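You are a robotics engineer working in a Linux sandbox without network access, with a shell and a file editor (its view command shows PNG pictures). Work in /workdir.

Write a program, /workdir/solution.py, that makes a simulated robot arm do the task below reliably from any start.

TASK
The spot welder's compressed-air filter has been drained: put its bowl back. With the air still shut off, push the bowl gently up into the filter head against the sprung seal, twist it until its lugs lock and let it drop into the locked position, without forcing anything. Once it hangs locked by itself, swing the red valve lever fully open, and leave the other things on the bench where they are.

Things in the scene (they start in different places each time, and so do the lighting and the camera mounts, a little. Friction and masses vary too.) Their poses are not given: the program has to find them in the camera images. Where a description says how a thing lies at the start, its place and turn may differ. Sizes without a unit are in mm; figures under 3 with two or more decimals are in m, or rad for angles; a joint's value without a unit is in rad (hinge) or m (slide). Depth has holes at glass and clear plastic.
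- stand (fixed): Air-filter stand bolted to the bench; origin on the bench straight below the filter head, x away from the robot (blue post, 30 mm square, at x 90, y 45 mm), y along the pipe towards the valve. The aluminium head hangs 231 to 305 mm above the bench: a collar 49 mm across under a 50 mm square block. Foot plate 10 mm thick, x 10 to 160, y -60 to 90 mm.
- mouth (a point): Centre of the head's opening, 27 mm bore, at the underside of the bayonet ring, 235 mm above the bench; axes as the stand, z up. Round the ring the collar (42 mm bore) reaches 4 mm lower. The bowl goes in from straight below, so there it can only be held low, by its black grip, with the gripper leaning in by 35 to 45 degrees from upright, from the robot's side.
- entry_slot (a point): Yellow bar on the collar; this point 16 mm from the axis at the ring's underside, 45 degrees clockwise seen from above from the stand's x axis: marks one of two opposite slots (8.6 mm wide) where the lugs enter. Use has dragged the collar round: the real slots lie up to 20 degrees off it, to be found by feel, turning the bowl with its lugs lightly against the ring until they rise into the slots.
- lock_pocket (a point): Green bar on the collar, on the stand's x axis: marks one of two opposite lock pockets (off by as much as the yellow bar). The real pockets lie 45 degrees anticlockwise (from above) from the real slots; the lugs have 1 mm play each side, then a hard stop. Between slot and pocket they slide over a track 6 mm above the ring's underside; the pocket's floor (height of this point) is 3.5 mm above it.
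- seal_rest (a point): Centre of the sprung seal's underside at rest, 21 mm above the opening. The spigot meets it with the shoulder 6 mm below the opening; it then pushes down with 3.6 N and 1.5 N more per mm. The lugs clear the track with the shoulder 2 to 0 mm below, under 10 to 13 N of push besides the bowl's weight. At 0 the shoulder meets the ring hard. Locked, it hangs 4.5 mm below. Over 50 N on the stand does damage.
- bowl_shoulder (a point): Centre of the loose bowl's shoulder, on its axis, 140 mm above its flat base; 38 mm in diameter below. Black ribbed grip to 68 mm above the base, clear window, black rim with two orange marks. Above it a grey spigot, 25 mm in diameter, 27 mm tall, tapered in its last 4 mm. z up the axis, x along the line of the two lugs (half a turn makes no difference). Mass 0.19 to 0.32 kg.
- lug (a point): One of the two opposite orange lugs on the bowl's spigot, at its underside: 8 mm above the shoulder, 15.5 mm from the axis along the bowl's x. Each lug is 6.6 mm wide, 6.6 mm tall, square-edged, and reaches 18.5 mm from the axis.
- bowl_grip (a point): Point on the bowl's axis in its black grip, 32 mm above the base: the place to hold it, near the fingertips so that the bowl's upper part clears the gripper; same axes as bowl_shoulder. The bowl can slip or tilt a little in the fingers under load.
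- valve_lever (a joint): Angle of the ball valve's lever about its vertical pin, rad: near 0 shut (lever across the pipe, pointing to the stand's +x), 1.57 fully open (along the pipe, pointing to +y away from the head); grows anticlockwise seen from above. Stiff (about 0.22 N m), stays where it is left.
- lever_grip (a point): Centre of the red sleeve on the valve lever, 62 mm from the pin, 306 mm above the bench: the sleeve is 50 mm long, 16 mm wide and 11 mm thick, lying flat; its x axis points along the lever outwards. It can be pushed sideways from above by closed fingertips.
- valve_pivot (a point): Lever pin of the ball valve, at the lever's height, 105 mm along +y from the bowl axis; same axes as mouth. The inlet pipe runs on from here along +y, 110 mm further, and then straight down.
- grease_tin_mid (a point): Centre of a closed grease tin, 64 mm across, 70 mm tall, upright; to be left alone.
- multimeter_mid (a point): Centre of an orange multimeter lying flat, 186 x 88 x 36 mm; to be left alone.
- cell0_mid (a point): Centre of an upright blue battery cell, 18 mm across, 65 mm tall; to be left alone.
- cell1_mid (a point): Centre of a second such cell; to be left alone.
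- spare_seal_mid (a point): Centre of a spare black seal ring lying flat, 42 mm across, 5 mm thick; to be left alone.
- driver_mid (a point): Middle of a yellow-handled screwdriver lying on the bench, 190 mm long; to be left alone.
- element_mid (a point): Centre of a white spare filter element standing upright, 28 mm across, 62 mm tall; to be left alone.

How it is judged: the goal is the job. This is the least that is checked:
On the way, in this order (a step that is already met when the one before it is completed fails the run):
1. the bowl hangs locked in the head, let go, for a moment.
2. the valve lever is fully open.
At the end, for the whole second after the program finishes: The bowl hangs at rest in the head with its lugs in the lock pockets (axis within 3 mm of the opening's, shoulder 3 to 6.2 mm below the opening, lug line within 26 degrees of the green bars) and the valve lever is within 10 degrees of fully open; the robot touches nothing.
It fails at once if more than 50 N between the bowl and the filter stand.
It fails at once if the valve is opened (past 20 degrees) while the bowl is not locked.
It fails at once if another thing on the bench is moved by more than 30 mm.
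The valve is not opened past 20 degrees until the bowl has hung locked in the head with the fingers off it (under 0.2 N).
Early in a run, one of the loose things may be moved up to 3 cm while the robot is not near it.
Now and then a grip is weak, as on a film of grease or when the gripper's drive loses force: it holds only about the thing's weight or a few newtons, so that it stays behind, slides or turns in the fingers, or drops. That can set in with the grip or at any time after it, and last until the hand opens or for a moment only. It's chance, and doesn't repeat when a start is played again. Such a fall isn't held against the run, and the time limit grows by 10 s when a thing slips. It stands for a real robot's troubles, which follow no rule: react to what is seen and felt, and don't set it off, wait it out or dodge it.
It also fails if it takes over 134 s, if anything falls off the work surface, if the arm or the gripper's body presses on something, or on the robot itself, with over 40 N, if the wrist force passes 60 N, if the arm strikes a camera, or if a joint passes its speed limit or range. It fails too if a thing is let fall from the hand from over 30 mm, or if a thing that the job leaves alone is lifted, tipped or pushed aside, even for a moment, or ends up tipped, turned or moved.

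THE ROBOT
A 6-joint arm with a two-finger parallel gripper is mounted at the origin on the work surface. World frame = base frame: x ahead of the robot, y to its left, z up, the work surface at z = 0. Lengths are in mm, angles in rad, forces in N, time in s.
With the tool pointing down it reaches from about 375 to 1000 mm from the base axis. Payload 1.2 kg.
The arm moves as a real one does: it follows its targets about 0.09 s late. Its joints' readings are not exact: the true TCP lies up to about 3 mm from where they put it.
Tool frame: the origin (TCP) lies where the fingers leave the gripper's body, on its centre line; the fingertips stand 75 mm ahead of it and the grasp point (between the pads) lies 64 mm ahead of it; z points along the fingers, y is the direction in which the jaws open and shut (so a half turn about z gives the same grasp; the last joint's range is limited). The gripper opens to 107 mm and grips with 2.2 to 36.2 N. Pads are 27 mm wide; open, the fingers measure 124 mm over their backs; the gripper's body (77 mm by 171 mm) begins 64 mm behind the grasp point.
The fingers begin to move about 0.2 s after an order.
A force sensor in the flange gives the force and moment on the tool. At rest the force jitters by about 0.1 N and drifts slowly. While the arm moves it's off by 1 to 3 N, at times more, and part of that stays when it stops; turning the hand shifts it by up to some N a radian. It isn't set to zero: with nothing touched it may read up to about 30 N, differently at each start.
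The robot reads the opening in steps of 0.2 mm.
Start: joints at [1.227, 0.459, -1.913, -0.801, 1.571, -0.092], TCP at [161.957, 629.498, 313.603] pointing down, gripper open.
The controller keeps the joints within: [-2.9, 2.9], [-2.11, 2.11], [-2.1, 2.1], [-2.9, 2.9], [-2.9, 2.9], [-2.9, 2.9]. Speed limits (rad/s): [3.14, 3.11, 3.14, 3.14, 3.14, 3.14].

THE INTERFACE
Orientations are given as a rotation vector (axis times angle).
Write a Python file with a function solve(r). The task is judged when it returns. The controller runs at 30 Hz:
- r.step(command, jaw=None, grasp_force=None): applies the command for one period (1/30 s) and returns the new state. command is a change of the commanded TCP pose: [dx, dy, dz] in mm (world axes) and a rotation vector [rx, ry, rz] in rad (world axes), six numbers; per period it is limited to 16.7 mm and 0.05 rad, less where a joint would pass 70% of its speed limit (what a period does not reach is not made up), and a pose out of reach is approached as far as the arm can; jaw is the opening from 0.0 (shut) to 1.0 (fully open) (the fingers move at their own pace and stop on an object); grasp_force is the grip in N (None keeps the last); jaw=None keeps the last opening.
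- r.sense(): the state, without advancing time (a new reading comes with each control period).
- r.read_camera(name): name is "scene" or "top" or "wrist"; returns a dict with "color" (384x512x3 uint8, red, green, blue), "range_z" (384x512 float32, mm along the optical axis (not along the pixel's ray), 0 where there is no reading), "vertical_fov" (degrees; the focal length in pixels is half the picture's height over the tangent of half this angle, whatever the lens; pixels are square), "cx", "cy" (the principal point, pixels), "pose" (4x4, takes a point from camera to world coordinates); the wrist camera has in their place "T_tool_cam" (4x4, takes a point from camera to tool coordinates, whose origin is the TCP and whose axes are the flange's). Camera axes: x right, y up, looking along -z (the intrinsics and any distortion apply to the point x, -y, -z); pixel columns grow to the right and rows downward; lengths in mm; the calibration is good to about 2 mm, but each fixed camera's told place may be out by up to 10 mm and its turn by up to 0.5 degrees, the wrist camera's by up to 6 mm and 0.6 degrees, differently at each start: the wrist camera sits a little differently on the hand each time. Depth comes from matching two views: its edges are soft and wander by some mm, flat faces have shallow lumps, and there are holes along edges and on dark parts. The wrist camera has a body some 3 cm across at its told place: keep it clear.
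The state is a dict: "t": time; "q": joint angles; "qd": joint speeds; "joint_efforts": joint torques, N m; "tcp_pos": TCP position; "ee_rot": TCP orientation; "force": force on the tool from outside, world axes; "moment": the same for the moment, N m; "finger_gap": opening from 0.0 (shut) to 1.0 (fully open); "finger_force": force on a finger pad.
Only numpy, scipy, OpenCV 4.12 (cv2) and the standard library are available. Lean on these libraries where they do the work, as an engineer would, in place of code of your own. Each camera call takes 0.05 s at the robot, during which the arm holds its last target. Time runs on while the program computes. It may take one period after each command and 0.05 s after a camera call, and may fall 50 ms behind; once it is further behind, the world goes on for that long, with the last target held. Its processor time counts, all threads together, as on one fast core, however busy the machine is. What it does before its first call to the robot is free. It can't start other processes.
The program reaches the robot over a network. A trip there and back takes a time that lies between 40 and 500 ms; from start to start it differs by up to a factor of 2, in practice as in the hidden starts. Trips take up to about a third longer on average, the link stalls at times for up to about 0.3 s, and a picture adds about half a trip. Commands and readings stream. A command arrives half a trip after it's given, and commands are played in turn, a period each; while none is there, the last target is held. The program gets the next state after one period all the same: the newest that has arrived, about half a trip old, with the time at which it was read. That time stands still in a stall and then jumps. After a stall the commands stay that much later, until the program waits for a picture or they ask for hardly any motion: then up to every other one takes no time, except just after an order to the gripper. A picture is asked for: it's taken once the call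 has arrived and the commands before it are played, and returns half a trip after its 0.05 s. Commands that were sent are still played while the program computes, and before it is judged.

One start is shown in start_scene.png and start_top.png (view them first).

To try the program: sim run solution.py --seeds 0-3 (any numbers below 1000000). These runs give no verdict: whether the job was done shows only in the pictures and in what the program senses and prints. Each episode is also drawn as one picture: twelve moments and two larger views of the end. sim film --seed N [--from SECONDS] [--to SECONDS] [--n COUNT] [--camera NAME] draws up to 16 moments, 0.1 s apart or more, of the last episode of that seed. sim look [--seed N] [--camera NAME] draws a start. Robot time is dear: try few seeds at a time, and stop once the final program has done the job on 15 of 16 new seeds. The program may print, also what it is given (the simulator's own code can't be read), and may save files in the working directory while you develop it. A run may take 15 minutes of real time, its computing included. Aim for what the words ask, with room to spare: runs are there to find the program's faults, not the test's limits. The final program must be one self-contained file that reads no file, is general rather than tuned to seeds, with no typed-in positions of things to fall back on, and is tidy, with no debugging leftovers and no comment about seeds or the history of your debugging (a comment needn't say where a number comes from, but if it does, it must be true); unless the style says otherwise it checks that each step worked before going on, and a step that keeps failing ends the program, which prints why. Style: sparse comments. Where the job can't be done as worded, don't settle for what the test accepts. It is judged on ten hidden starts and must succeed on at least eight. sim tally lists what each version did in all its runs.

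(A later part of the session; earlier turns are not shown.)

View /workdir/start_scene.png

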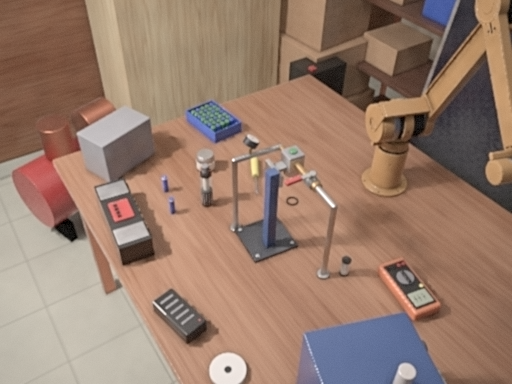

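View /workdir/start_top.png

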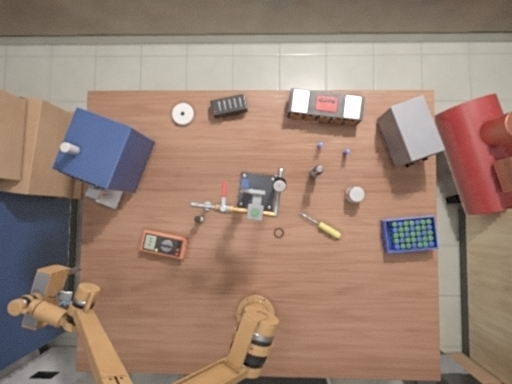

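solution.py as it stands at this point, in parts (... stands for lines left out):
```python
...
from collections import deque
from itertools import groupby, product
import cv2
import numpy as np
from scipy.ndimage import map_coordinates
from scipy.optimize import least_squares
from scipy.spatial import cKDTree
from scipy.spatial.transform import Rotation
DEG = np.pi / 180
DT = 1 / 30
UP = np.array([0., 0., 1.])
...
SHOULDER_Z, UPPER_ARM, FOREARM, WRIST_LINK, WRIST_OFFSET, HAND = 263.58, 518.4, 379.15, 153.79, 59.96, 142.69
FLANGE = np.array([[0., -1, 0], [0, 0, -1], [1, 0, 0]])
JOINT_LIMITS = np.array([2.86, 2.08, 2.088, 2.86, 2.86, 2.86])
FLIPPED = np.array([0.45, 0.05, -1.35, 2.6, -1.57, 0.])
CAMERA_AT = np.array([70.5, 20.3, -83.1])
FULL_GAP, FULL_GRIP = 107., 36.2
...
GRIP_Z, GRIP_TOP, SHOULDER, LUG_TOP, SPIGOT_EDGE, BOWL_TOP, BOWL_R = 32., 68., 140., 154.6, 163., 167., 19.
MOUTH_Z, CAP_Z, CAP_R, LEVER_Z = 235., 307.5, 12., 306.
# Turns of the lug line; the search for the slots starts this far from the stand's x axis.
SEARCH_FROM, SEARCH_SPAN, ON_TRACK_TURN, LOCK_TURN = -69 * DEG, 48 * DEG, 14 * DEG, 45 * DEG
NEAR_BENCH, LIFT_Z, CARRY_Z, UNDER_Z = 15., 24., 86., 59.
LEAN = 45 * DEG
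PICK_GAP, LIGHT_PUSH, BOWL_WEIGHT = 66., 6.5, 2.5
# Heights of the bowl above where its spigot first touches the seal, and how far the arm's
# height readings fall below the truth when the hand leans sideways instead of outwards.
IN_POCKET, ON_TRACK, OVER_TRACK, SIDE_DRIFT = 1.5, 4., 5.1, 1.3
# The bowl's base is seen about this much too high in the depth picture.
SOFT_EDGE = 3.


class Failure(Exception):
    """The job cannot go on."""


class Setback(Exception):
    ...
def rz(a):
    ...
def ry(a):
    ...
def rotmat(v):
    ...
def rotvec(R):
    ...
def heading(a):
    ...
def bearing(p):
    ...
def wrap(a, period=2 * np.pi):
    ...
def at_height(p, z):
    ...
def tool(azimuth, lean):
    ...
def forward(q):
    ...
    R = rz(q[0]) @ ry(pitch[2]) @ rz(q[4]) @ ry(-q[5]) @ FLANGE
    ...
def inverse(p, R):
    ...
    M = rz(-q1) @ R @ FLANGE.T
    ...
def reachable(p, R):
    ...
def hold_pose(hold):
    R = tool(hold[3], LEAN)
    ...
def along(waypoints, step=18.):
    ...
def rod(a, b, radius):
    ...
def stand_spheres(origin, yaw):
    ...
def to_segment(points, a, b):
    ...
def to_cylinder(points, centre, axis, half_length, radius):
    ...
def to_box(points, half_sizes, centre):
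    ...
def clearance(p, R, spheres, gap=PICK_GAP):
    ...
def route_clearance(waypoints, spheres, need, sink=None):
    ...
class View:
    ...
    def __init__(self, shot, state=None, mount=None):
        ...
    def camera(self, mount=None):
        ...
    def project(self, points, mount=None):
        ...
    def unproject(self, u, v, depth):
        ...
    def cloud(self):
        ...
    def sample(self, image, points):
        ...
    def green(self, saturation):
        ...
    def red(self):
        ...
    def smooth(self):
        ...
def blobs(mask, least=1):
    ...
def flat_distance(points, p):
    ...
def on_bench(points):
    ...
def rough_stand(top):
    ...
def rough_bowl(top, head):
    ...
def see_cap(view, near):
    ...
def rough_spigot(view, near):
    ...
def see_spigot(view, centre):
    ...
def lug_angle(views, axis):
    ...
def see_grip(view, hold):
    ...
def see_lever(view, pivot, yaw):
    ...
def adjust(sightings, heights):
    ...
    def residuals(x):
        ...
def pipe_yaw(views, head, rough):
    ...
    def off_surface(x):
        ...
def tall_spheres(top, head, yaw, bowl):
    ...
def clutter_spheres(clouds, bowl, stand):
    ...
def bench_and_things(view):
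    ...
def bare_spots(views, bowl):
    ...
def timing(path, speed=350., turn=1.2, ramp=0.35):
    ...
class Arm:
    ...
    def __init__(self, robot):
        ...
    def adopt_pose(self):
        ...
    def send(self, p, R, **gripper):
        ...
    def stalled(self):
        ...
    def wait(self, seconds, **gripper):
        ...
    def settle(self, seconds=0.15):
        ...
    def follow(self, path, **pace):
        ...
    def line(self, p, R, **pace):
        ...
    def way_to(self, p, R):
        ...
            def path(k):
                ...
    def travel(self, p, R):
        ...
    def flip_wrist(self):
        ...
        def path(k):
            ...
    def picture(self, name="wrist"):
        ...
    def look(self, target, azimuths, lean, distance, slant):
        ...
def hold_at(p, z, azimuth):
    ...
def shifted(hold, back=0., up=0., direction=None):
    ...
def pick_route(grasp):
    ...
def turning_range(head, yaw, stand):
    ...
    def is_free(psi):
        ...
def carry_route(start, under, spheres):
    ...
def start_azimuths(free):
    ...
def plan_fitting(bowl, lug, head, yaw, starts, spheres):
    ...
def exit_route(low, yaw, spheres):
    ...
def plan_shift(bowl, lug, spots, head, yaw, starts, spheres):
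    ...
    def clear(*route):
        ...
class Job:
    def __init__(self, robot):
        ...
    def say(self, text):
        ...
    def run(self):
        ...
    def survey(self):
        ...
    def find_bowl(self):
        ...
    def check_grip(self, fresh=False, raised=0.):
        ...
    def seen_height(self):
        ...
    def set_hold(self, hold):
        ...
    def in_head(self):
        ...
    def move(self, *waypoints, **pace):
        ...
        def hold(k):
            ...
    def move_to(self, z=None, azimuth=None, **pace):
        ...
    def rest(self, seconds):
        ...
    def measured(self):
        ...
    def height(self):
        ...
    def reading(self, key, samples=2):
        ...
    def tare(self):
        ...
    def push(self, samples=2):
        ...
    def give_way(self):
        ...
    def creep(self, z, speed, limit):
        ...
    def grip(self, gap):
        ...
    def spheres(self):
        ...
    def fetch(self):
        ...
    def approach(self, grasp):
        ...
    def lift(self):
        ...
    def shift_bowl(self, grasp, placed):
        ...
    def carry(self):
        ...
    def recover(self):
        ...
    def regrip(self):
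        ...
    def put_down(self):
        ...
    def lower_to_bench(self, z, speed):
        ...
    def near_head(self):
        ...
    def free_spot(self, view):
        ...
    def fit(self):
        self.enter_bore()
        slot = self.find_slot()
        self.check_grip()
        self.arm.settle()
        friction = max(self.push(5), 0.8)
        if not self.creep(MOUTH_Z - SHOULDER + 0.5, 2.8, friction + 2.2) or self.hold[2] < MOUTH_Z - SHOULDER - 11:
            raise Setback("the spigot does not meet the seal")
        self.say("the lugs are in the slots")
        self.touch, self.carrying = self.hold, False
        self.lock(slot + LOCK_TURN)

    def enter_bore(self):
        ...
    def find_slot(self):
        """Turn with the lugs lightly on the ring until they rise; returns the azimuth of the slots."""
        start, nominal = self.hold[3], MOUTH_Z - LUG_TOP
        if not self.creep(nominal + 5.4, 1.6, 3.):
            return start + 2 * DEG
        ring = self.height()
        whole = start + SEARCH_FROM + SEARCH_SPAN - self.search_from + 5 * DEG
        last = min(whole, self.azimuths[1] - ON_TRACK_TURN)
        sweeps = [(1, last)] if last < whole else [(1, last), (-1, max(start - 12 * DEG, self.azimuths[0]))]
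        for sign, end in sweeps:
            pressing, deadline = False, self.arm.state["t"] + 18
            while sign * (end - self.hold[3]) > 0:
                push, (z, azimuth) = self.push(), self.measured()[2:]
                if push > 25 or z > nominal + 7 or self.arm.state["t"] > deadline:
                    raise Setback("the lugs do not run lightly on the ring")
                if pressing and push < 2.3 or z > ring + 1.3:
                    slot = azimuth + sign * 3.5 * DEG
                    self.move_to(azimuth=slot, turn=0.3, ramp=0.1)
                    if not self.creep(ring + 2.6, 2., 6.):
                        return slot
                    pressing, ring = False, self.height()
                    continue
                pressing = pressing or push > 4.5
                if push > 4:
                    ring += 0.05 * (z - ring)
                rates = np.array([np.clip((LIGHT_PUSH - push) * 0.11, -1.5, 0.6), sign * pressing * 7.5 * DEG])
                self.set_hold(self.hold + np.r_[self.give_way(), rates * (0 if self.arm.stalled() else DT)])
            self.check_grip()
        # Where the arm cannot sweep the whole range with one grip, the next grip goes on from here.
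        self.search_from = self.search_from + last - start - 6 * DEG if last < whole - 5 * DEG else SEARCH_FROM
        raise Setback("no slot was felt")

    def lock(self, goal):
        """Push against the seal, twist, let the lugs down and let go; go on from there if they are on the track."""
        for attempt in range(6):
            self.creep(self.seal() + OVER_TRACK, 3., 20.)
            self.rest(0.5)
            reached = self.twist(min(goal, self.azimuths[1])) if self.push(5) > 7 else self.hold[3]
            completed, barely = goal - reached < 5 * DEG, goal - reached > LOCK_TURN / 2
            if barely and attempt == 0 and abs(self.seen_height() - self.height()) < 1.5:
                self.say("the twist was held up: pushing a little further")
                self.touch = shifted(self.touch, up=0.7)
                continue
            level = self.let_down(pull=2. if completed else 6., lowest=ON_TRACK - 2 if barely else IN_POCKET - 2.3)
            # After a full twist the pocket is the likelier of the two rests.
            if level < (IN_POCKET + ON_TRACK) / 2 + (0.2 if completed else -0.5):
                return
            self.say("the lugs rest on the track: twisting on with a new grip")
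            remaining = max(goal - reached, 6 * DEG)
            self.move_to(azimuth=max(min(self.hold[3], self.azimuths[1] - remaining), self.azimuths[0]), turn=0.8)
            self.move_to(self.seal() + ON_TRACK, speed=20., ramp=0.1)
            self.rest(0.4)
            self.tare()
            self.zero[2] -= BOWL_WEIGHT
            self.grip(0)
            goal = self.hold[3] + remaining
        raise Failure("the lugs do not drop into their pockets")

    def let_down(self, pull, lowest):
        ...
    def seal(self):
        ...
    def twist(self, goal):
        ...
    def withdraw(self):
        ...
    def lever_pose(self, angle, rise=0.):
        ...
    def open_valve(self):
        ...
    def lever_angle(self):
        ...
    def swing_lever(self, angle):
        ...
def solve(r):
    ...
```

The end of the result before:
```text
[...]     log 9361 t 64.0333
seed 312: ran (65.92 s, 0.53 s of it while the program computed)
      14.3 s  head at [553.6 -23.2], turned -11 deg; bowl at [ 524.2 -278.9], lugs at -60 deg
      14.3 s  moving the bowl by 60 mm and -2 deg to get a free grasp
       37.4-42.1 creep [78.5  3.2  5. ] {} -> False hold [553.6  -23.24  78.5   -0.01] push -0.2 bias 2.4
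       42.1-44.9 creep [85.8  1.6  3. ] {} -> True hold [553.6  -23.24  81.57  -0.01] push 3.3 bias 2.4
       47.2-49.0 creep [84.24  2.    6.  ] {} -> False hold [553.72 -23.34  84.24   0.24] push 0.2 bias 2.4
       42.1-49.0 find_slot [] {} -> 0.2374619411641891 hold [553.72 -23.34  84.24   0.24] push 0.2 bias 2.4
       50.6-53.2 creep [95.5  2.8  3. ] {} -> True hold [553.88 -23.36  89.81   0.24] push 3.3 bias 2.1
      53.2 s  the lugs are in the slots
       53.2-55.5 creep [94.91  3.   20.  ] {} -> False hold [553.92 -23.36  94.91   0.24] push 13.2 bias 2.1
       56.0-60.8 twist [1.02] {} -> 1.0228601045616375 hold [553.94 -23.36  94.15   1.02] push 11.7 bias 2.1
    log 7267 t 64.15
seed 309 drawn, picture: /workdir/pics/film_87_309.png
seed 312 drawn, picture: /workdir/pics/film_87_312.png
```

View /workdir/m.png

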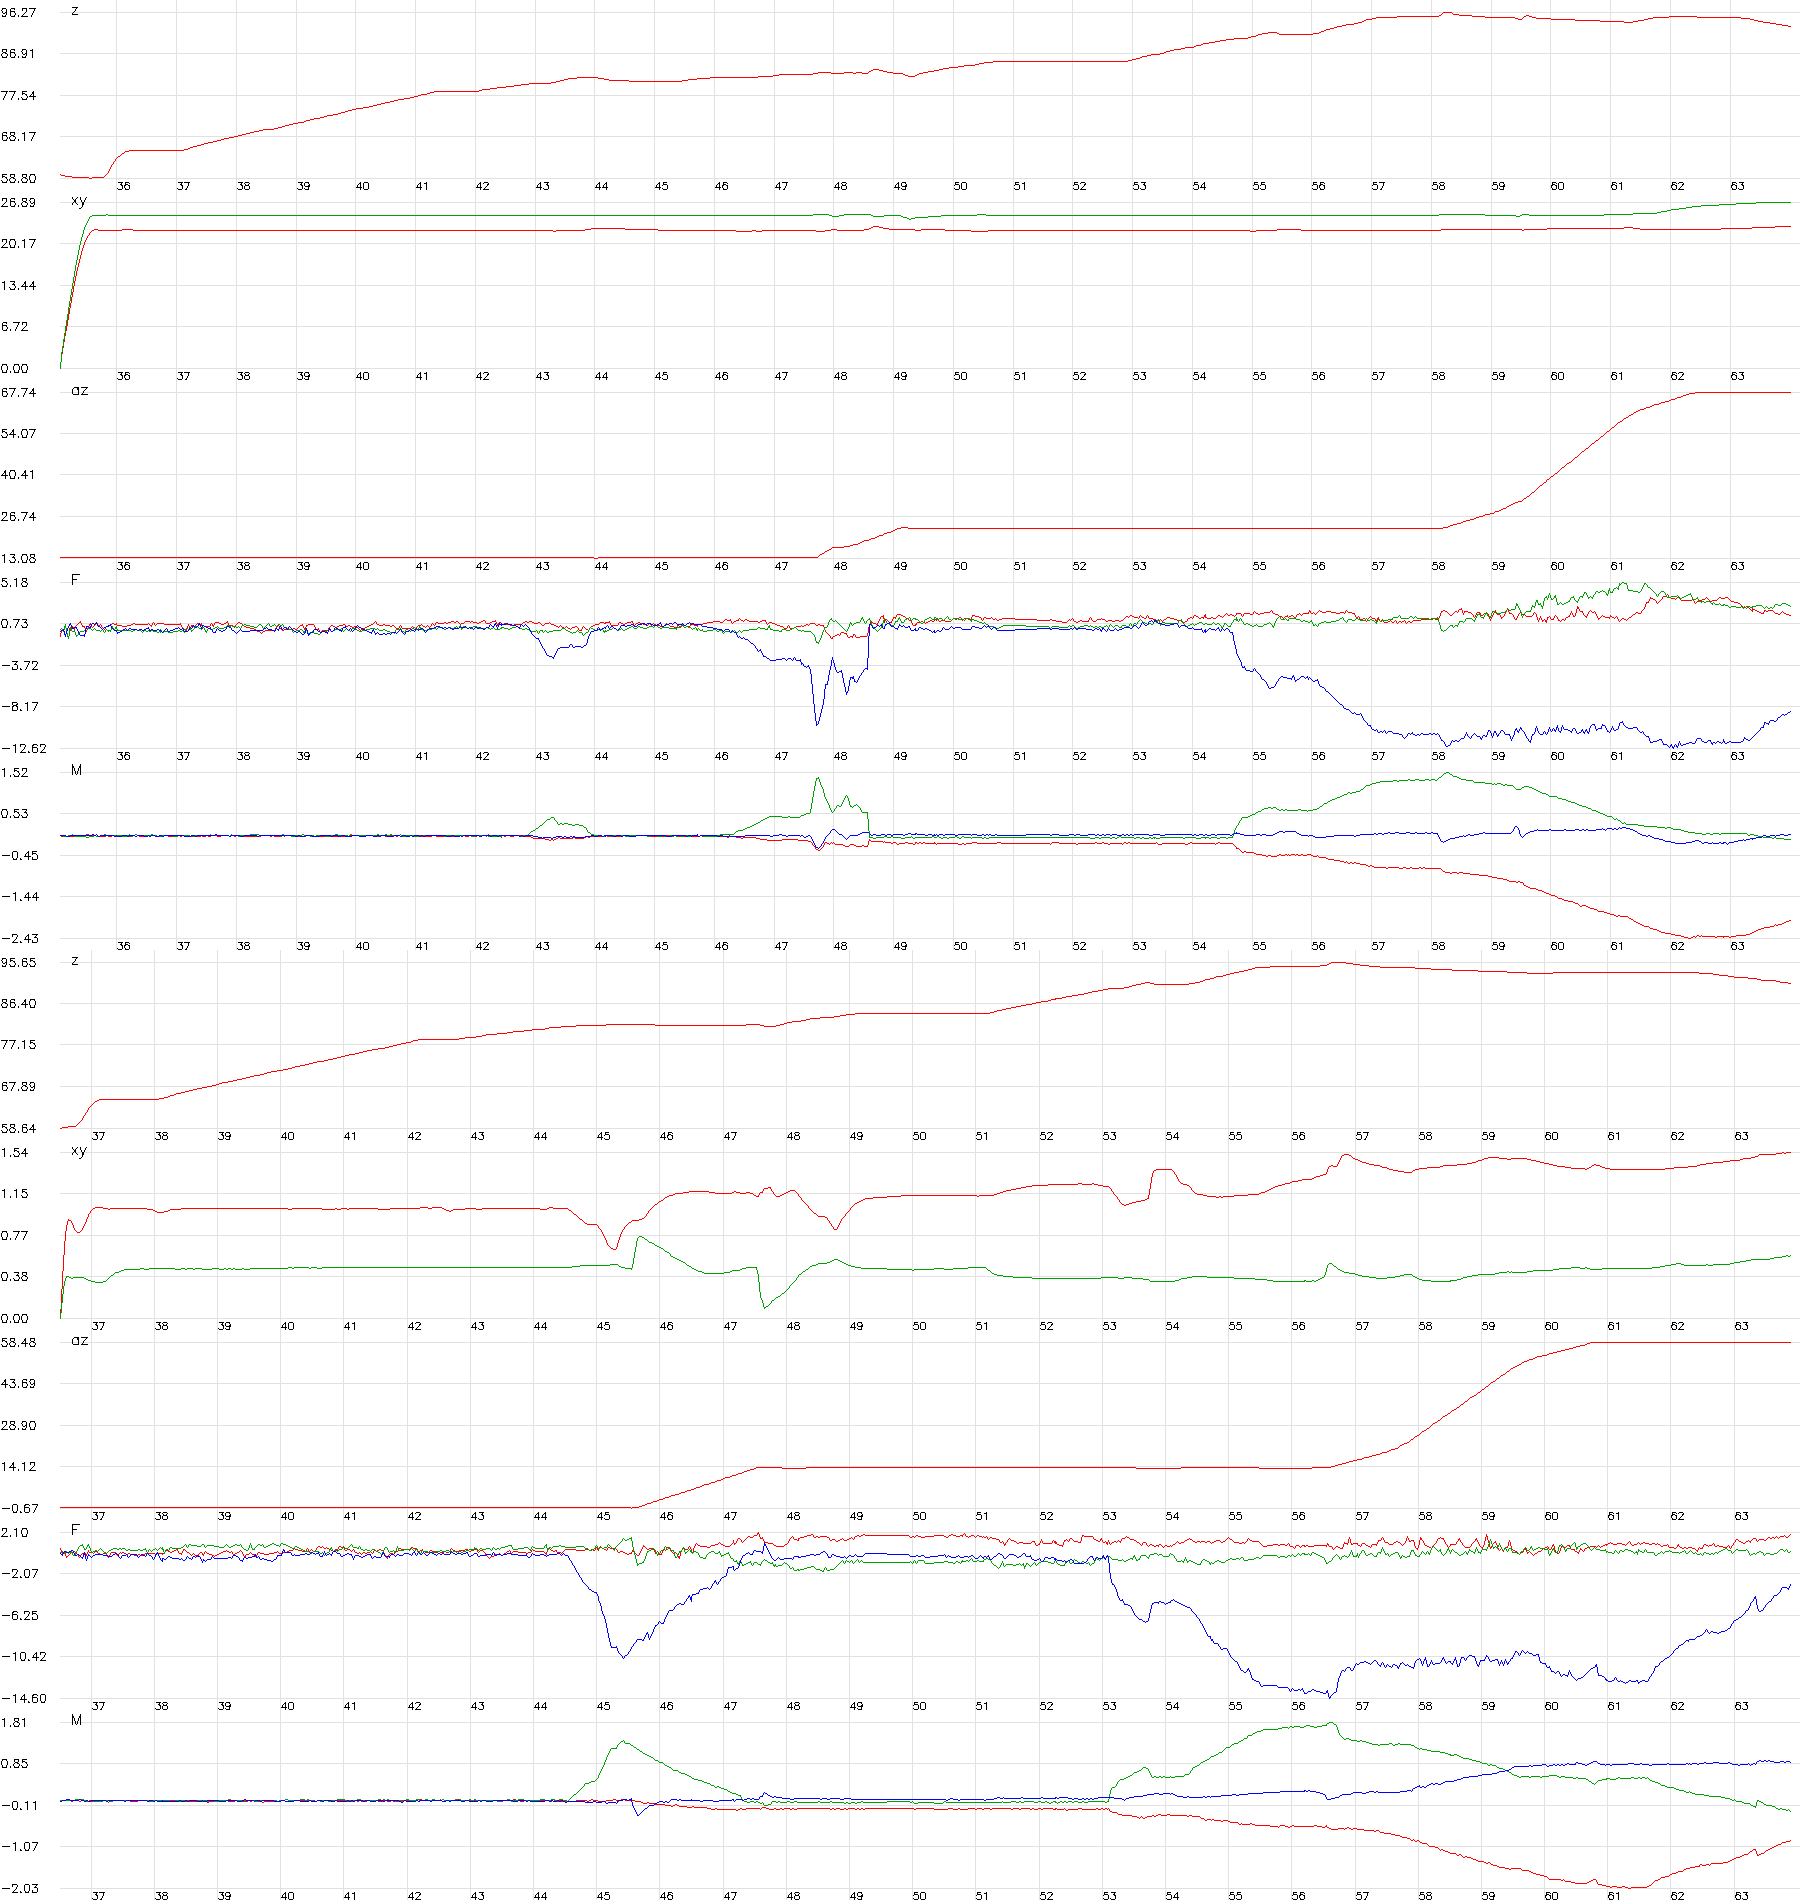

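```bash
cd /workdir && python3 - <<'E'
s=open('solution.py').read()
def rep(a,b):
    global s
    assert s.count(a)==1,a
    s=s.replace(a,b)
rep("        slot = self.find_slot()\n","        slot, ring = self.find_slot()\n")
rep('''        if not self.creep(MOUTH_Z - SHOULDER + 0.5, 2.8, friction + 2.2) or self.hold[2] < MOUTH_Z - SHOULDER - 11:
''','''        if not self.creep(MOUTH_Z - SHOULDER + 0.5, 2.8, friction + 2.2):
''')
rep('''        self.touch, self.carrying = self.hold, False
''','''        # A lug rubbing in its slot feels like the seal, which cannot be lower than this above the ring.
        lowest = min(ring, MOUTH_Z - LUG_TOP + 1.4) + RING_TO_SEAL
        self.touch, self.carrying = hold_at(self.hold, max(self.hold[2], lowest), self.hold[3]), False
''')
rep("IN_POCKET, ON_TRACK, OVER_TRACK, SIDE_DRIFT = 1.5, 4., 5.1, 1.3\n","IN_POCKET, ON_TRACK, OVER_TRACK, SIDE_DRIFT = 1.5, 4., 5.1, 1.3\nRING_TO_SEAL, SEAL_RATE = 7.9, 1.5\n")
rep("returns the azimuth of the slots.","returns the slots' azimuth and the ring's height.")
rep("            return start + 2 * DEG\n        ring = self.height()\n","            return start + 2 * DEG, nominal - 1\n        ring = first_touch = self.height()\n")
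rep("                        return slot\n","                        return slot, min(ring, first_touch)\n")
rep("barely and attempt == 0 and","barely and attempt < 2 and")
rep("shifted(self.touch, up=0.7)","shifted(self.touch, up=np.clip((11.5 - self.push(5)) / SEAL_RATE, 0.5, 4))")
open('solution.py','w').write(s)
E
awk 'length>120' solution.py
cat > inj2.py <<'E'

_c=Job.creep
def _creep(s,z,speed,limit):
    if speed==2.8: _c(s,85.3,speed,9.); return True
    return _c(s,z,speed,limit)
Job.creep=_creep
E
(cat solution.py inj2.py devwrap.py devstop.py; echo STOP=70) > t1.py; (cat solution.py inj2.py devwrap.py devstop.py; echo STOP=66; echo RING_TO_SEAL=0) > t2.py
sim run t1.py --seeds 312 2>&1 | grep -E 'seed|^ +[0-9]|log '; sim run t2.py --seeds 310 2>&1 | grep -E 'seed|^ +[0-9]|log '
```

```text
seed 312: ran (71.79 s, 0.53 s of it while the program computed)
      14.3 s  head at [553.8 -23.3], turned -11 deg; bowl at [ 524.2 -279.5], lugs at -60 deg
      14.3 s  moving the bowl by 60 mm and -2 deg to get a free grasp
       37.7-42.5 creep [78.5  3.2  5. ] {} -> False hold [553.83 -23.34  78.5   -0.01] push 0.4 bias 2.5
       42.5-45.3 creep [85.8  1.6  3. ] {} -> True hold [553.83 -23.34  81.61  -0.01] push 4.0 bias 2.5
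       47.3-49.3 creep [84.32  2.    6.  ] {} -> False hold [553.85 -23.65  84.32   0.2 ] push 1.1 bias 2.5
       42.5-49.3 find_slot [] {} -> (np.float64(0.20411769186033224), np.float64(81.61972963355024)) hold [553.85 -23.65  84.32   0.2 ] push 1.1 bias 2.5
       50.8-51.7 creep [95.5   2.8   3.24] {} -> True hold [553.85 -23.67  85.3    0.2 ] push 1.5 bias 2.5
      51.7 s  the lugs are in the slots
       51.7-55.5 creep [94.62  3.   20.  ] {} -> False hold [553.85 -23.89  94.62   0.2 ] push 15.5 bias 2.5
       56.0-60.7 twist [0.99] {} -> 0.9895158552577805 hold [553.86 -23.89  93.89   0.99] push 10.9 bias 2.5
       60.7-64.5 creep [84.22  1.7  -2.  ] {} -> True hold [554.09 -23.89  90.03   0.99] push -3.2 bias 2.5
       64.5-65.5 seen_height [] {} -> 90.50526850831206 hold [554.09 -23.89  90.03   0.99] push -1.3 bias 2.5
       66.9-67.8 seen_height [] {} -> 90.00888054955976 hold [554.09 -23.89  90.03   0.99] push -2.7 bias 2.5
       60.7-67.8 let_down [] {'pull': 2.0, 'lowest': -0.7999999999999998} -> 1.4465777547907606 hold [554.09 -23.89  90.03   0.99] push -2.7 bias 2.5
      67.8 s  the bowl hangs locked
    log 7267 t 70.0167
seed 312 drawn, picture: /workdir/pics/film_88_312.png
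seed 310: ran (67.6 s, 0.43 s of it while the program computed)
      13.6 s  head at [599.   46.2], turned 4 deg; bowl at [ 529.5 -278.7], lugs at -49 deg
      20.1 s  the bowl has slid in the fingers: taking a new grip
      29.5 s  head at [599.1  46.3], turned 4 deg; bowl at [ 529.2 -279.1], lugs at -49 deg
       42.1-46.9 creep [78.5  3.2  5. ] {} -> False hold [599.08  46.29  78.5    0.07] push -0.3 bias 2.4
       46.9-49.6 creep [85.8  1.6  3. ] {} -> True hold [599.08  46.29  81.66   0.07] push 3.3 bias 2.4
       50.9-52.6 creep [84.52  2.    6.  ] {} -> False hold [599.08  46.29  84.52   0.21] push 0.0 bias 2.4
       46.9-52.6 find_slot [] {} -> (np.float64(0.21330568956949844), np.float64(81.68740210803387)) hold [599.08  46.29  84.52   0.21] push 0.0 bias 2.4
       54.0-54.6 creep [95.5  2.8  3. ] {} -> True hold [599.08  46.29  85.3    0.21] push 0.0 bias 2.4
      54.6 s  the lugs are in the slots
       54.6-57.5 creep [90.4  3.  20. ] {} -> False hold [599.08  46.29  90.4    0.21] push 4.2 bias 2.4
       57.9-58.9 seen_height [] {} -> 90.48685395054954 hold [599.08  46.29  90.4    0.21] push 5.0 bias 2.4
      58.9 s  the twist was held up: pushing a little further
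       58.9-60.6 creep [94.4  3.  20. ] {} -> False hold [599.08  46.29  94.4    0.21] push 11.4 bias 2.4
       61.1-65.8 twist [1.] {} -> 0.9987038529669467 hold [598.56  46.29  93.75   1.  ] push 11.0 bias 2.4
    log 2168 t 66.0083
seed 310 drawn, picture: /workdir/pics/film_89_310.png
```

```bash
cd /workdir && python3 -m pyflakes solution.py 2>&1 | head; md5sum solution.py; sim run solution.py --seeds 400-407 > run_d.txt 2>&1; grep -v 'drawn\|printed' run_d.txt; sim tally | tail -1
```

```text
24c5c359c6fba8467b7a3d14e594389b  solution.py
seed 400: ran (101.33 s, 0.17 s of it while the program computed)
  peaks (forces smoothed over 0.04 s; joint_speed as a share of its limit): {'wrist_N': 15.24, 'joint_speed': 0.51}
      13.3 s  head at [578.8 100.7], turned -3 deg; bowl at [ 562.6 -187.1], lugs at -52 deg
      39.1 s  the bowl is not upright in the fingers: taking a new grip
      71.8 s  the lugs are in the slots
      85.5 s  the bowl hangs locked
      99.5 s  valve lever at 92 deg
      99.5 s  done: the bowl is locked and the valve is open
seed 401: ran (75.08 s, 0.33 s of it while the program computed)
  peaks (forces smoothed over 0.04 s; joint_speed as a share of its limit): {'wrist_N': 15.84, 'joint_speed': 0.56}
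      14.6 s  head at [492.  142.5], turned 8 deg; bowl at [ 515.5 -113. ], lugs at -9 deg
      43.8 s  the lugs are in the slots
      58.7 s  the bowl hangs locked
      73.0 s  valve lever at 91 deg
      73.0 s  done: the bowl is locked and the valve is open
seed 402: ran (74.64 s, 0.28 s of it while the program computed)
  peaks (forces smoothed over 0.04 s; joint_speed as a share of its limit): {'wrist_N': 17.49, 'joint_speed': 0.52}
      13.8 s  head at [593.9  85.3], turned -5 deg; bowl at [ 477.5 -288.9], lugs at -16 deg
      43.7 s  the lugs are in the slots
      57.8 s  the bowl hangs locked
      72.6 s  valve lever at 93 deg
      72.6 s  done: the bowl is locked and the valve is open
seed 403: ran (84.13 s, 0.32 s of it while the program computed)
  peaks (forces smoothed over 0.04 s; joint_speed as a share of its limit): {'wrist_N': 26.83, 'joint_speed': 0.52}
      14.4 s  head at [567.7 145.6], turned 10 deg; bowl at [ 572.  -173.8], lugs at -8 deg
      25.8 s  the bowl has slid in the fingers: taking a new grip
      54.1 s  the lugs are in the slots
      69.2 s  the bowl hangs locked
      82.1 s  valve lever at 90 deg
      82.1 s  done: the bowl is locked and the valve is open
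seed 404: ran (81.38 s, 0.41 s of it while the program computed)
  peaks (forces smoothed over 0.04 s; joint_speed as a share of its limit): {'wrist_N': 18.1, 'joint_speed': 0.6}
      14.2 s  head at [425.8  18.5], turned 2 deg; bowl at [ 576.4 -319.7], lugs at -71 deg
      14.2 s  moving the bowl by 0 mm and -77 deg to get a free grasp
      51.5 s  the lugs are in the slots
      65.5 s  the bowl hangs locked
      79.4 s  valve lever at 91 deg
      79.4 s  done: the bowl is locked and the valve is open
seed 405: ran (75.18 s, 0.27 s of it while the program computed)
  peaks (forces smoothed over 0.04 s; joint_speed as a share of its limit): {'wrist_N': 16.15, 'joint_speed': 0.51}
      14.3 s  head at [653.7  20.5], turned 8 deg; bowl at [ 635.6 -251.1], lugs at -51 deg
      44.3 s  the lugs are in the slots
      58.9 s  the bowl hangs locked
      73.1 s  valve lever at 93 deg
      73.1 s  done: the bowl is locked and the valve is open
seed 406: ran (105.42 s, 0.42 s of it while the program computed)
  peaks (forces smoothed over 0.04 s; joint_speed as a share of its limit): {'wrist_N': 16.44, 'joint_speed': 0.55}
      13.1 s  head at [453.1  50.4], turned -0 deg; bowl at [ 520.6 -110.8], lugs at -9 deg
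      13.1 s  moving the bowl by 0 mm and -67 deg to get a free grasp
      45.8 s  the bowl has slid in the fingers: taking a new grip
      76.9 s  the lugs are in the slots
      90.0 s  the bowl hangs locked
     103.5 s  valve lever at 91 deg
     103.5 s  done: the bowl is locked and the valve is open
seed 407: ran (88.51 s, 0.62 s of it while the program computed)
  peaks (forces smoothed over 0.04 s; joint_speed as a share of its limit): {'wrist_N': 15.62, 'joint_speed': 0.51}
      12.8 s  head at [608.6  51.3], turned 0 deg; bowl at [ 585.4 -152.1], lugs at -31 deg
      19.7 s  the bowl has slid in the fingers: taking a new grip
      31.1 s  head at [608.6  51.4], turned 0 deg; bowl at [ 585.8 -152.6], lugs at -32 deg
      59.6 s  the lugs are in the slots
      73.2 s  the bowl hangs locked
      86.6 s  valve lever at 91 deg
      86.6 s  done: the bowl is locked and the valve is open
8 run
version 28, solution.py as it stands: 8 runs, on seeds 400-407; peak wrist force 27 N, highest fall 0 mm, largest shift of a thing to be left alone 0 mm
```

```bash
cd /workdir && sim run solution.py --seeds 408-415 > run_e.txt 2>&1; grep -v 'printed' run_e.txt; sim tally | tail -1
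```

```bash
cd /workdir && sim film --seed 400 --from 29 --to 40 --n 4 --camera wrist; sim film --seed 403 --from 20 --to 32 --n 16 --camera wrist; sim film --seed 406 --from 36 --to 46 --n 4 --camera wrist;sim film --seed 407 --from 17.5 --to 20 --n 4 --camera wrist; python3 - <<'E'
import cv2,glob,numpy as np,os
f=[cv2.imread(max(glob.glob(f'/workdir/pics/part_*_{s}.png'),key=os.path.getmtime)) for s in(400,406,407,403)]
def row(i):
    h,w=i.shape[:2]
    return cv2.resize(i,(700,h*700//w))
cv2.imwrite('m.png',np.vstack([row(i) for i in f[:3]]));cv2.imwrite('m2.png',f[3])
E
```

View /workdir/m.png

View /workdir/m2.png

```text
seed 408: ran (69.99 s, 0.39 s of it while the program computed)
  peaks (forces smoothed over 0.04 s; joint_speed as a share of its limit): {'wrist_N': 15.82, 'joint_speed': 0.55}
      12.9 s  head at [525.1 -31.3], turned -11 deg; bowl at [ 472.8 -320.8], lugs at -58 deg
      40.8 s  the lugs are in the slots
      54.4 s  the bowl hangs locked
      68.2 s  valve lever at 92 deg
      68.2 s  done: the bowl is locked and the valve is open
seed 409: ran (74.43 s, 0.36 s of it while the program computed)
  peaks (forces smoothed over 0.04 s; joint_speed as a share of its limit): {'wrist_N': 16.56, 'joint_speed': 0.55}
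      14.1 s  head at [528.8  75.8], turned 9 deg; bowl at [ 507.2 -326.8], lugs at -26 deg
      43.9 s  the lugs are in the slots
      58.2 s  the bowl hangs locked
      72.4 s  valve lever at 91 deg
      72.4 s  done: the bowl is locked and the valve is open
seed 410: ran (74.64 s, 0.72 s of it while the program computed)
  peaks (forces smoothed over 0.04 s; joint_speed as a share of its limit): {'wrist_N': 17.83, 'joint_speed': 0.56}
      14.1 s  head at [482.2 213.3], turned -1 deg; bowl at [ 542.4 -173.1], lugs at -44 deg
      43.9 s  the lugs are in the slots
      58.1 s  the bowl hangs locked
      72.6 s  valve lever at 91 deg
      72.6 s  done: the bowl is locked and the valve is open
seed 411: ran (85.05 s, 0.32 s of it while the program computed)
  peaks (forces smoothed over 0.04 s; joint_speed as a share of its limit): {'wrist_N': 18.54, 'joint_speed': 0.54}
      15.2 s  head at [474.  166.9], turned 6 deg; bowl at [ 444.5 -426.7], lugs at -50 deg
      35.5 s  the spigot met the ring
      52.9 s  the lugs are in the slots
      68.3 s  the bowl hangs locked
      82.9 s  valve lever at 92 deg
      82.9 s  done: the bowl is locked and the valve is open
seed 412: ran (74.62 s, 0.33 s of it while the program computed)
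  peaks (forces smoothed over 0.04 s; joint_speed as a share of its limit): {'wrist_N': 14.8, 'joint_speed': 0.55}
      14.5 s  head at [521.8  25.7], turned -9 deg; bowl at [ 441.3 -373.9], lugs at 81 deg
      43.1 s  the lugs are in the slots
      57.8 s  the bowl hangs locked
      72.6 s  valve lever at 92 deg
      72.6 s  done: the bowl is locked and the valve is open
seed 413: ran (73.97 s, 0.32 s of it while the program computed)
  peaks (forces smoothed over 0.04 s; joint_speed as a share of its limit): {'wrist_N': 20.86, 'joint_speed': 0.52}
      14.9 s  head at [563.1  72.3], turned -10 deg; bowl at [ 498.1 -284.2], lugs at -53 deg
      42.7 s  the lugs are in the slots
      57.1 s  the bowl hangs locked
      71.9 s  valve lever at 92 deg
      71.9 s  done: the bowl is locked and the valve is open
seed 414: ran (70.42 s, 0.38 s of it while the program computed)
  peaks (forces smoothed over 0.04 s; joint_speed as a share of its limit): {'wrist_N': 17.64, 'joint_speed': 0.58}
      14.2 s  head at [ 4.456e+02 -4.000e-01], turned 1 deg; bowl at [ 530.8 -153.4], lugs at -56 deg
      41.1 s  the lugs are in the slots
      55.3 s  the bowl hangs locked
      68.4 s  valve lever at 90 deg
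      68.4 s  done: the bowl is locked and the valve is open
seed 415: ran (73.3 s, 0.28 s of it while the program computed)
  peaks (forces smoothed over 0.04 s; joint_speed as a share of its limit): {'wrist_N': 15.51, 'joint_speed': 0.55}
      16.4 s  head at [521.3 123.6], turned 2 deg; bowl at [ 430.4 -295. ], lugs at -33 deg
      43.5 s  the lugs are in the slots
      57.6 s  the bowl hangs locked
      71.3 s  valve lever at 91 deg
      71.3 s  done: the bowl is locked and the valve is open
seed 408 drawn, picture: /workdir/pics/film_105_408.png
seed 409 drawn, picture: /workdir/pics/film_105_409.png
seed 410 drawn, picture: /workdir/pics/film_105_410.png
seed 411 drawn, picture: /workdir/pics/film_105_411.png
seed 412 drawn, picture: /workdir/pics/film_105_412.png
seed 413 drawn, picture: /workdir/pics/film_105_413.png
seed 414 drawn, picture: /workdir/pics/film_105_414.png
seed 415 drawn, picture: /workdir/pics/film_105_415.png
8 run
version 28, solution.py as it stands: 16 runs, on seeds 400-415; peak wrist force 27 N, highest fall 0 mm, largest shift of a thing to be left alone 0 mm
```

```text
picture: /workdir/pics/part_10_400.png
picture: /workdir/pics/part_11_403.png
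picture: /workdir/pics/part_12_406.png
picture: /workdir/pics/part_13_407.png
```

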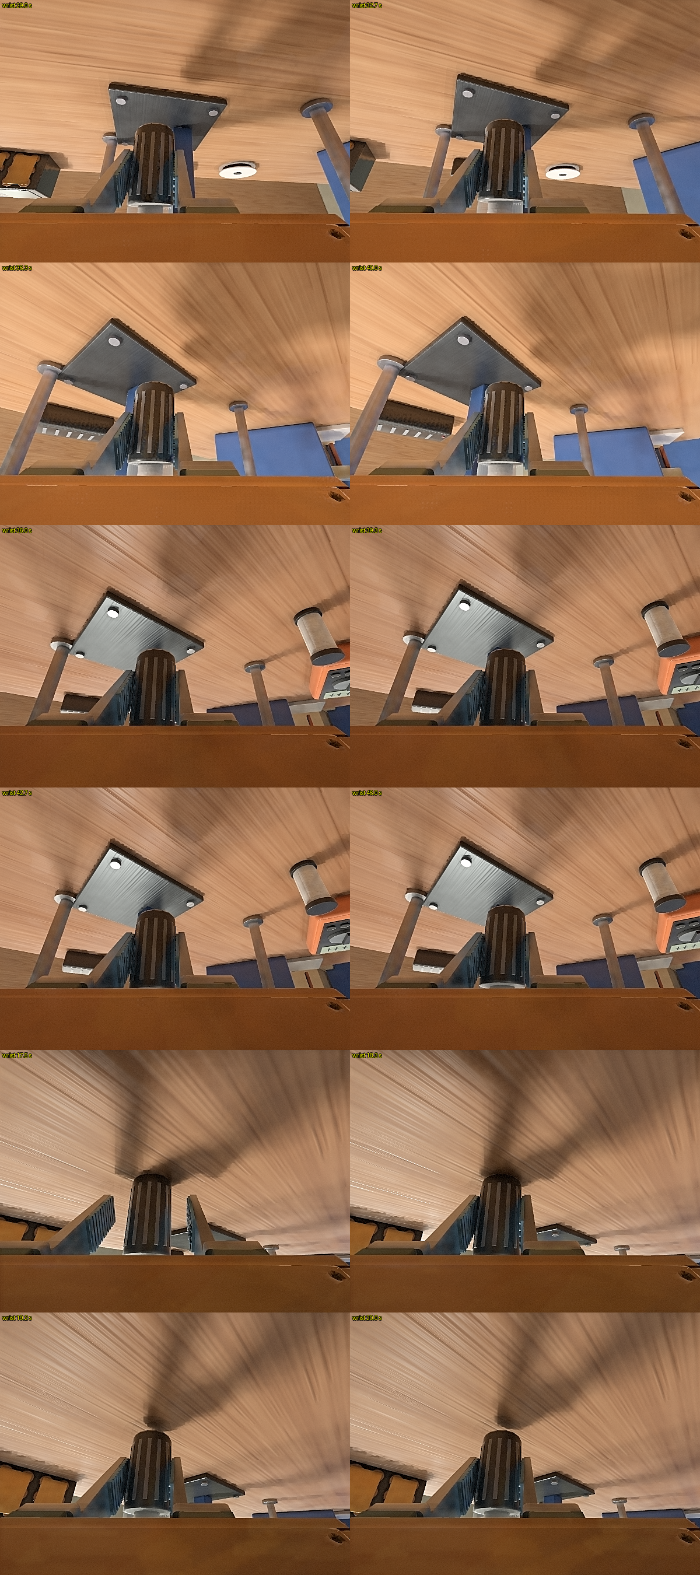

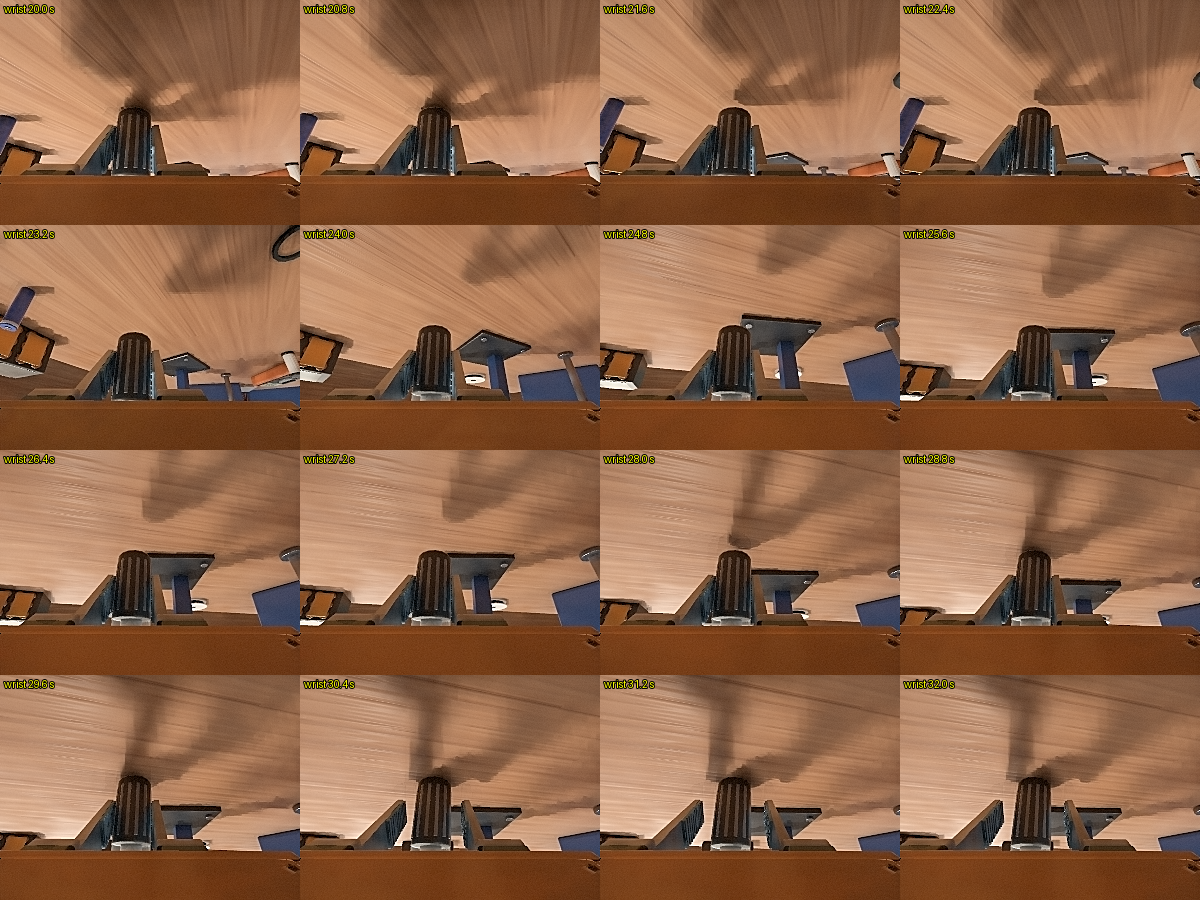

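```bash
cd /workdir && python3 - <<'E'
import cv2,glob,numpy as np,os
o=[]
for s in range(400,416):
    i=cv2.imread(max(glob.glob(f'pics/film_*_{s}.png'),key=os.path.getmtime))
    a=cv2.resize(i[520:650,985:1125],(242,225),interpolation=cv2.INTER_CUBIC);b=cv2.resize(i[675:950,120:450],(270,225))
    x=np.hstack([a,b]);cv2.putText(x,str(s),(4,16),0,.6,(0,255,255),2);o.append(x)
cv2.imwrite('m.png',np.vstack([np.hstack(o[k:k+4]) for k in range(0,16,4)]))
E
md5sum solution.py; grep -n -i 'seed\|dbg\|open(' solution.py; python3 - <<'E'
import ast,re
s=open('/workdir/solution.py').read();t=ast.parse(s)
names=[n.name for n in ast.walk(t) if isinstance(n,(ast.FunctionDef,ast.ClassDef))]+[x.id for n in t.body if isinstance(n,ast.Assign) for x in ast.walk(n.targets[0]) if isinstance(x,ast.Name)]
print([n for n in names if len(re.findall(r'\b'+n+r'\b',s))<2])
E
```

View /workdir/m.png

```text
24c5c359c6fba8467b7a3d14e594389b  solution.py
['solve']
```

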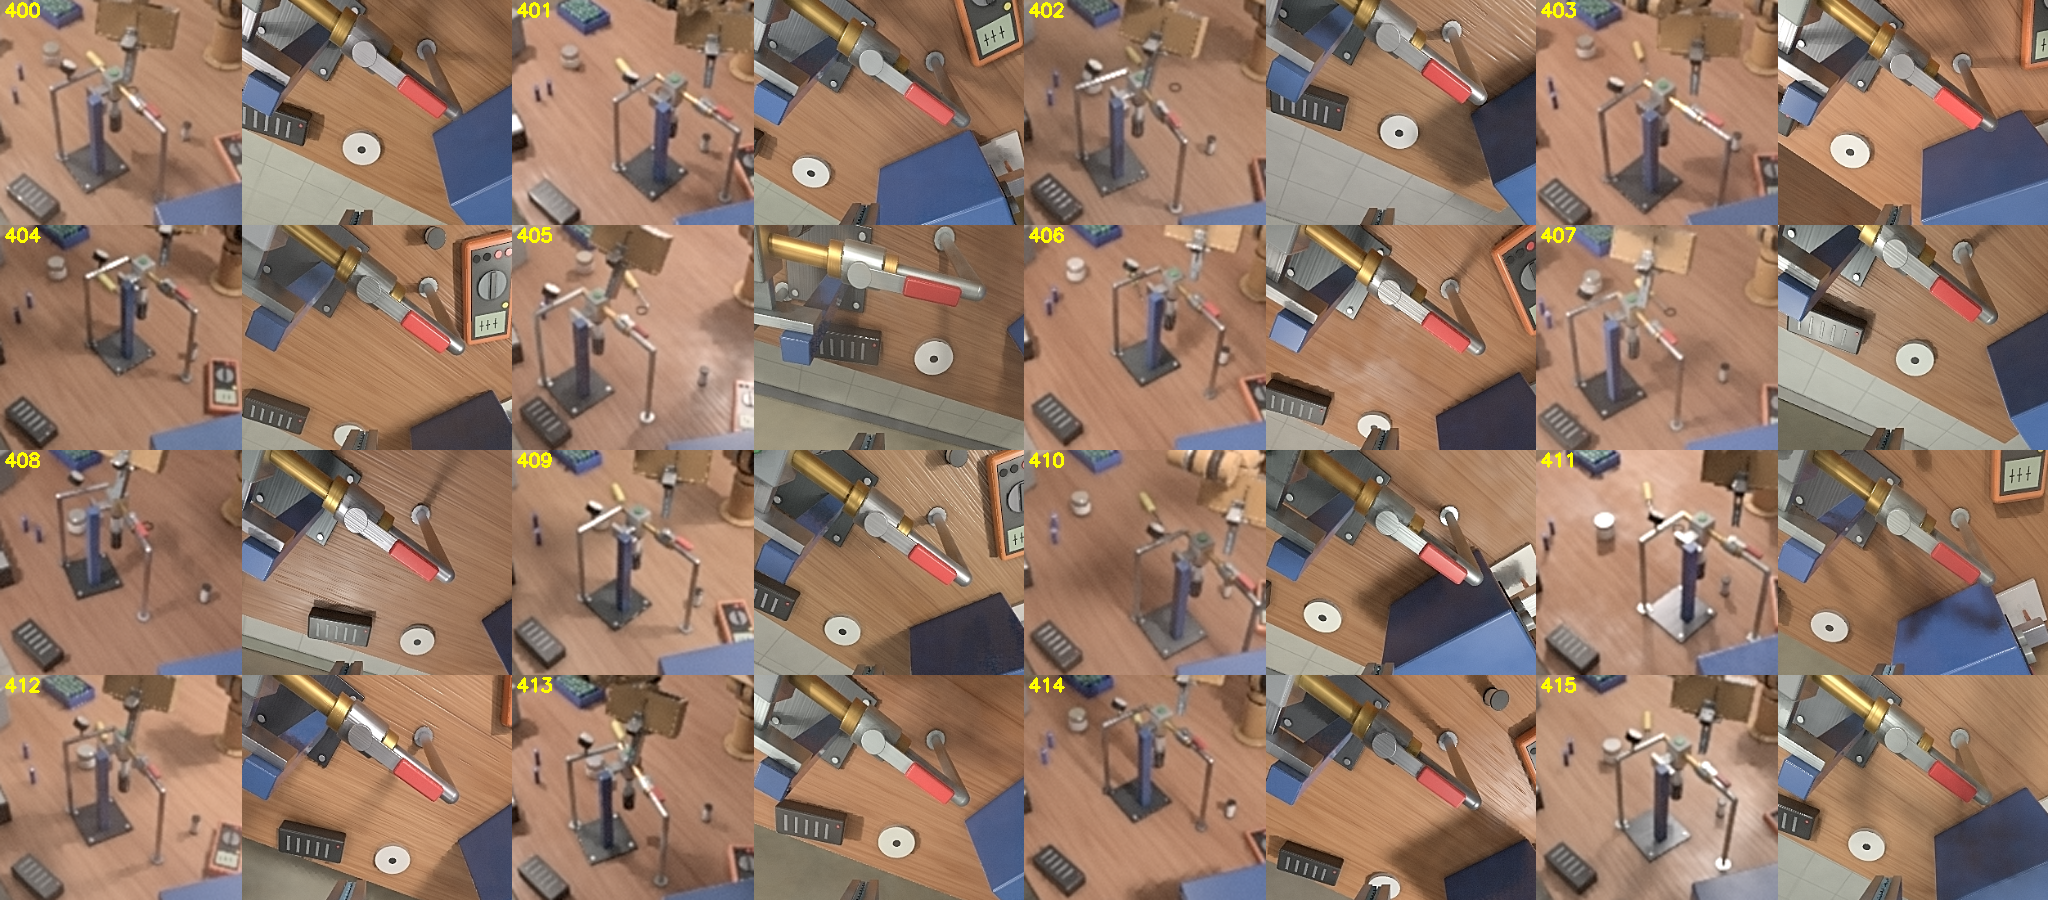

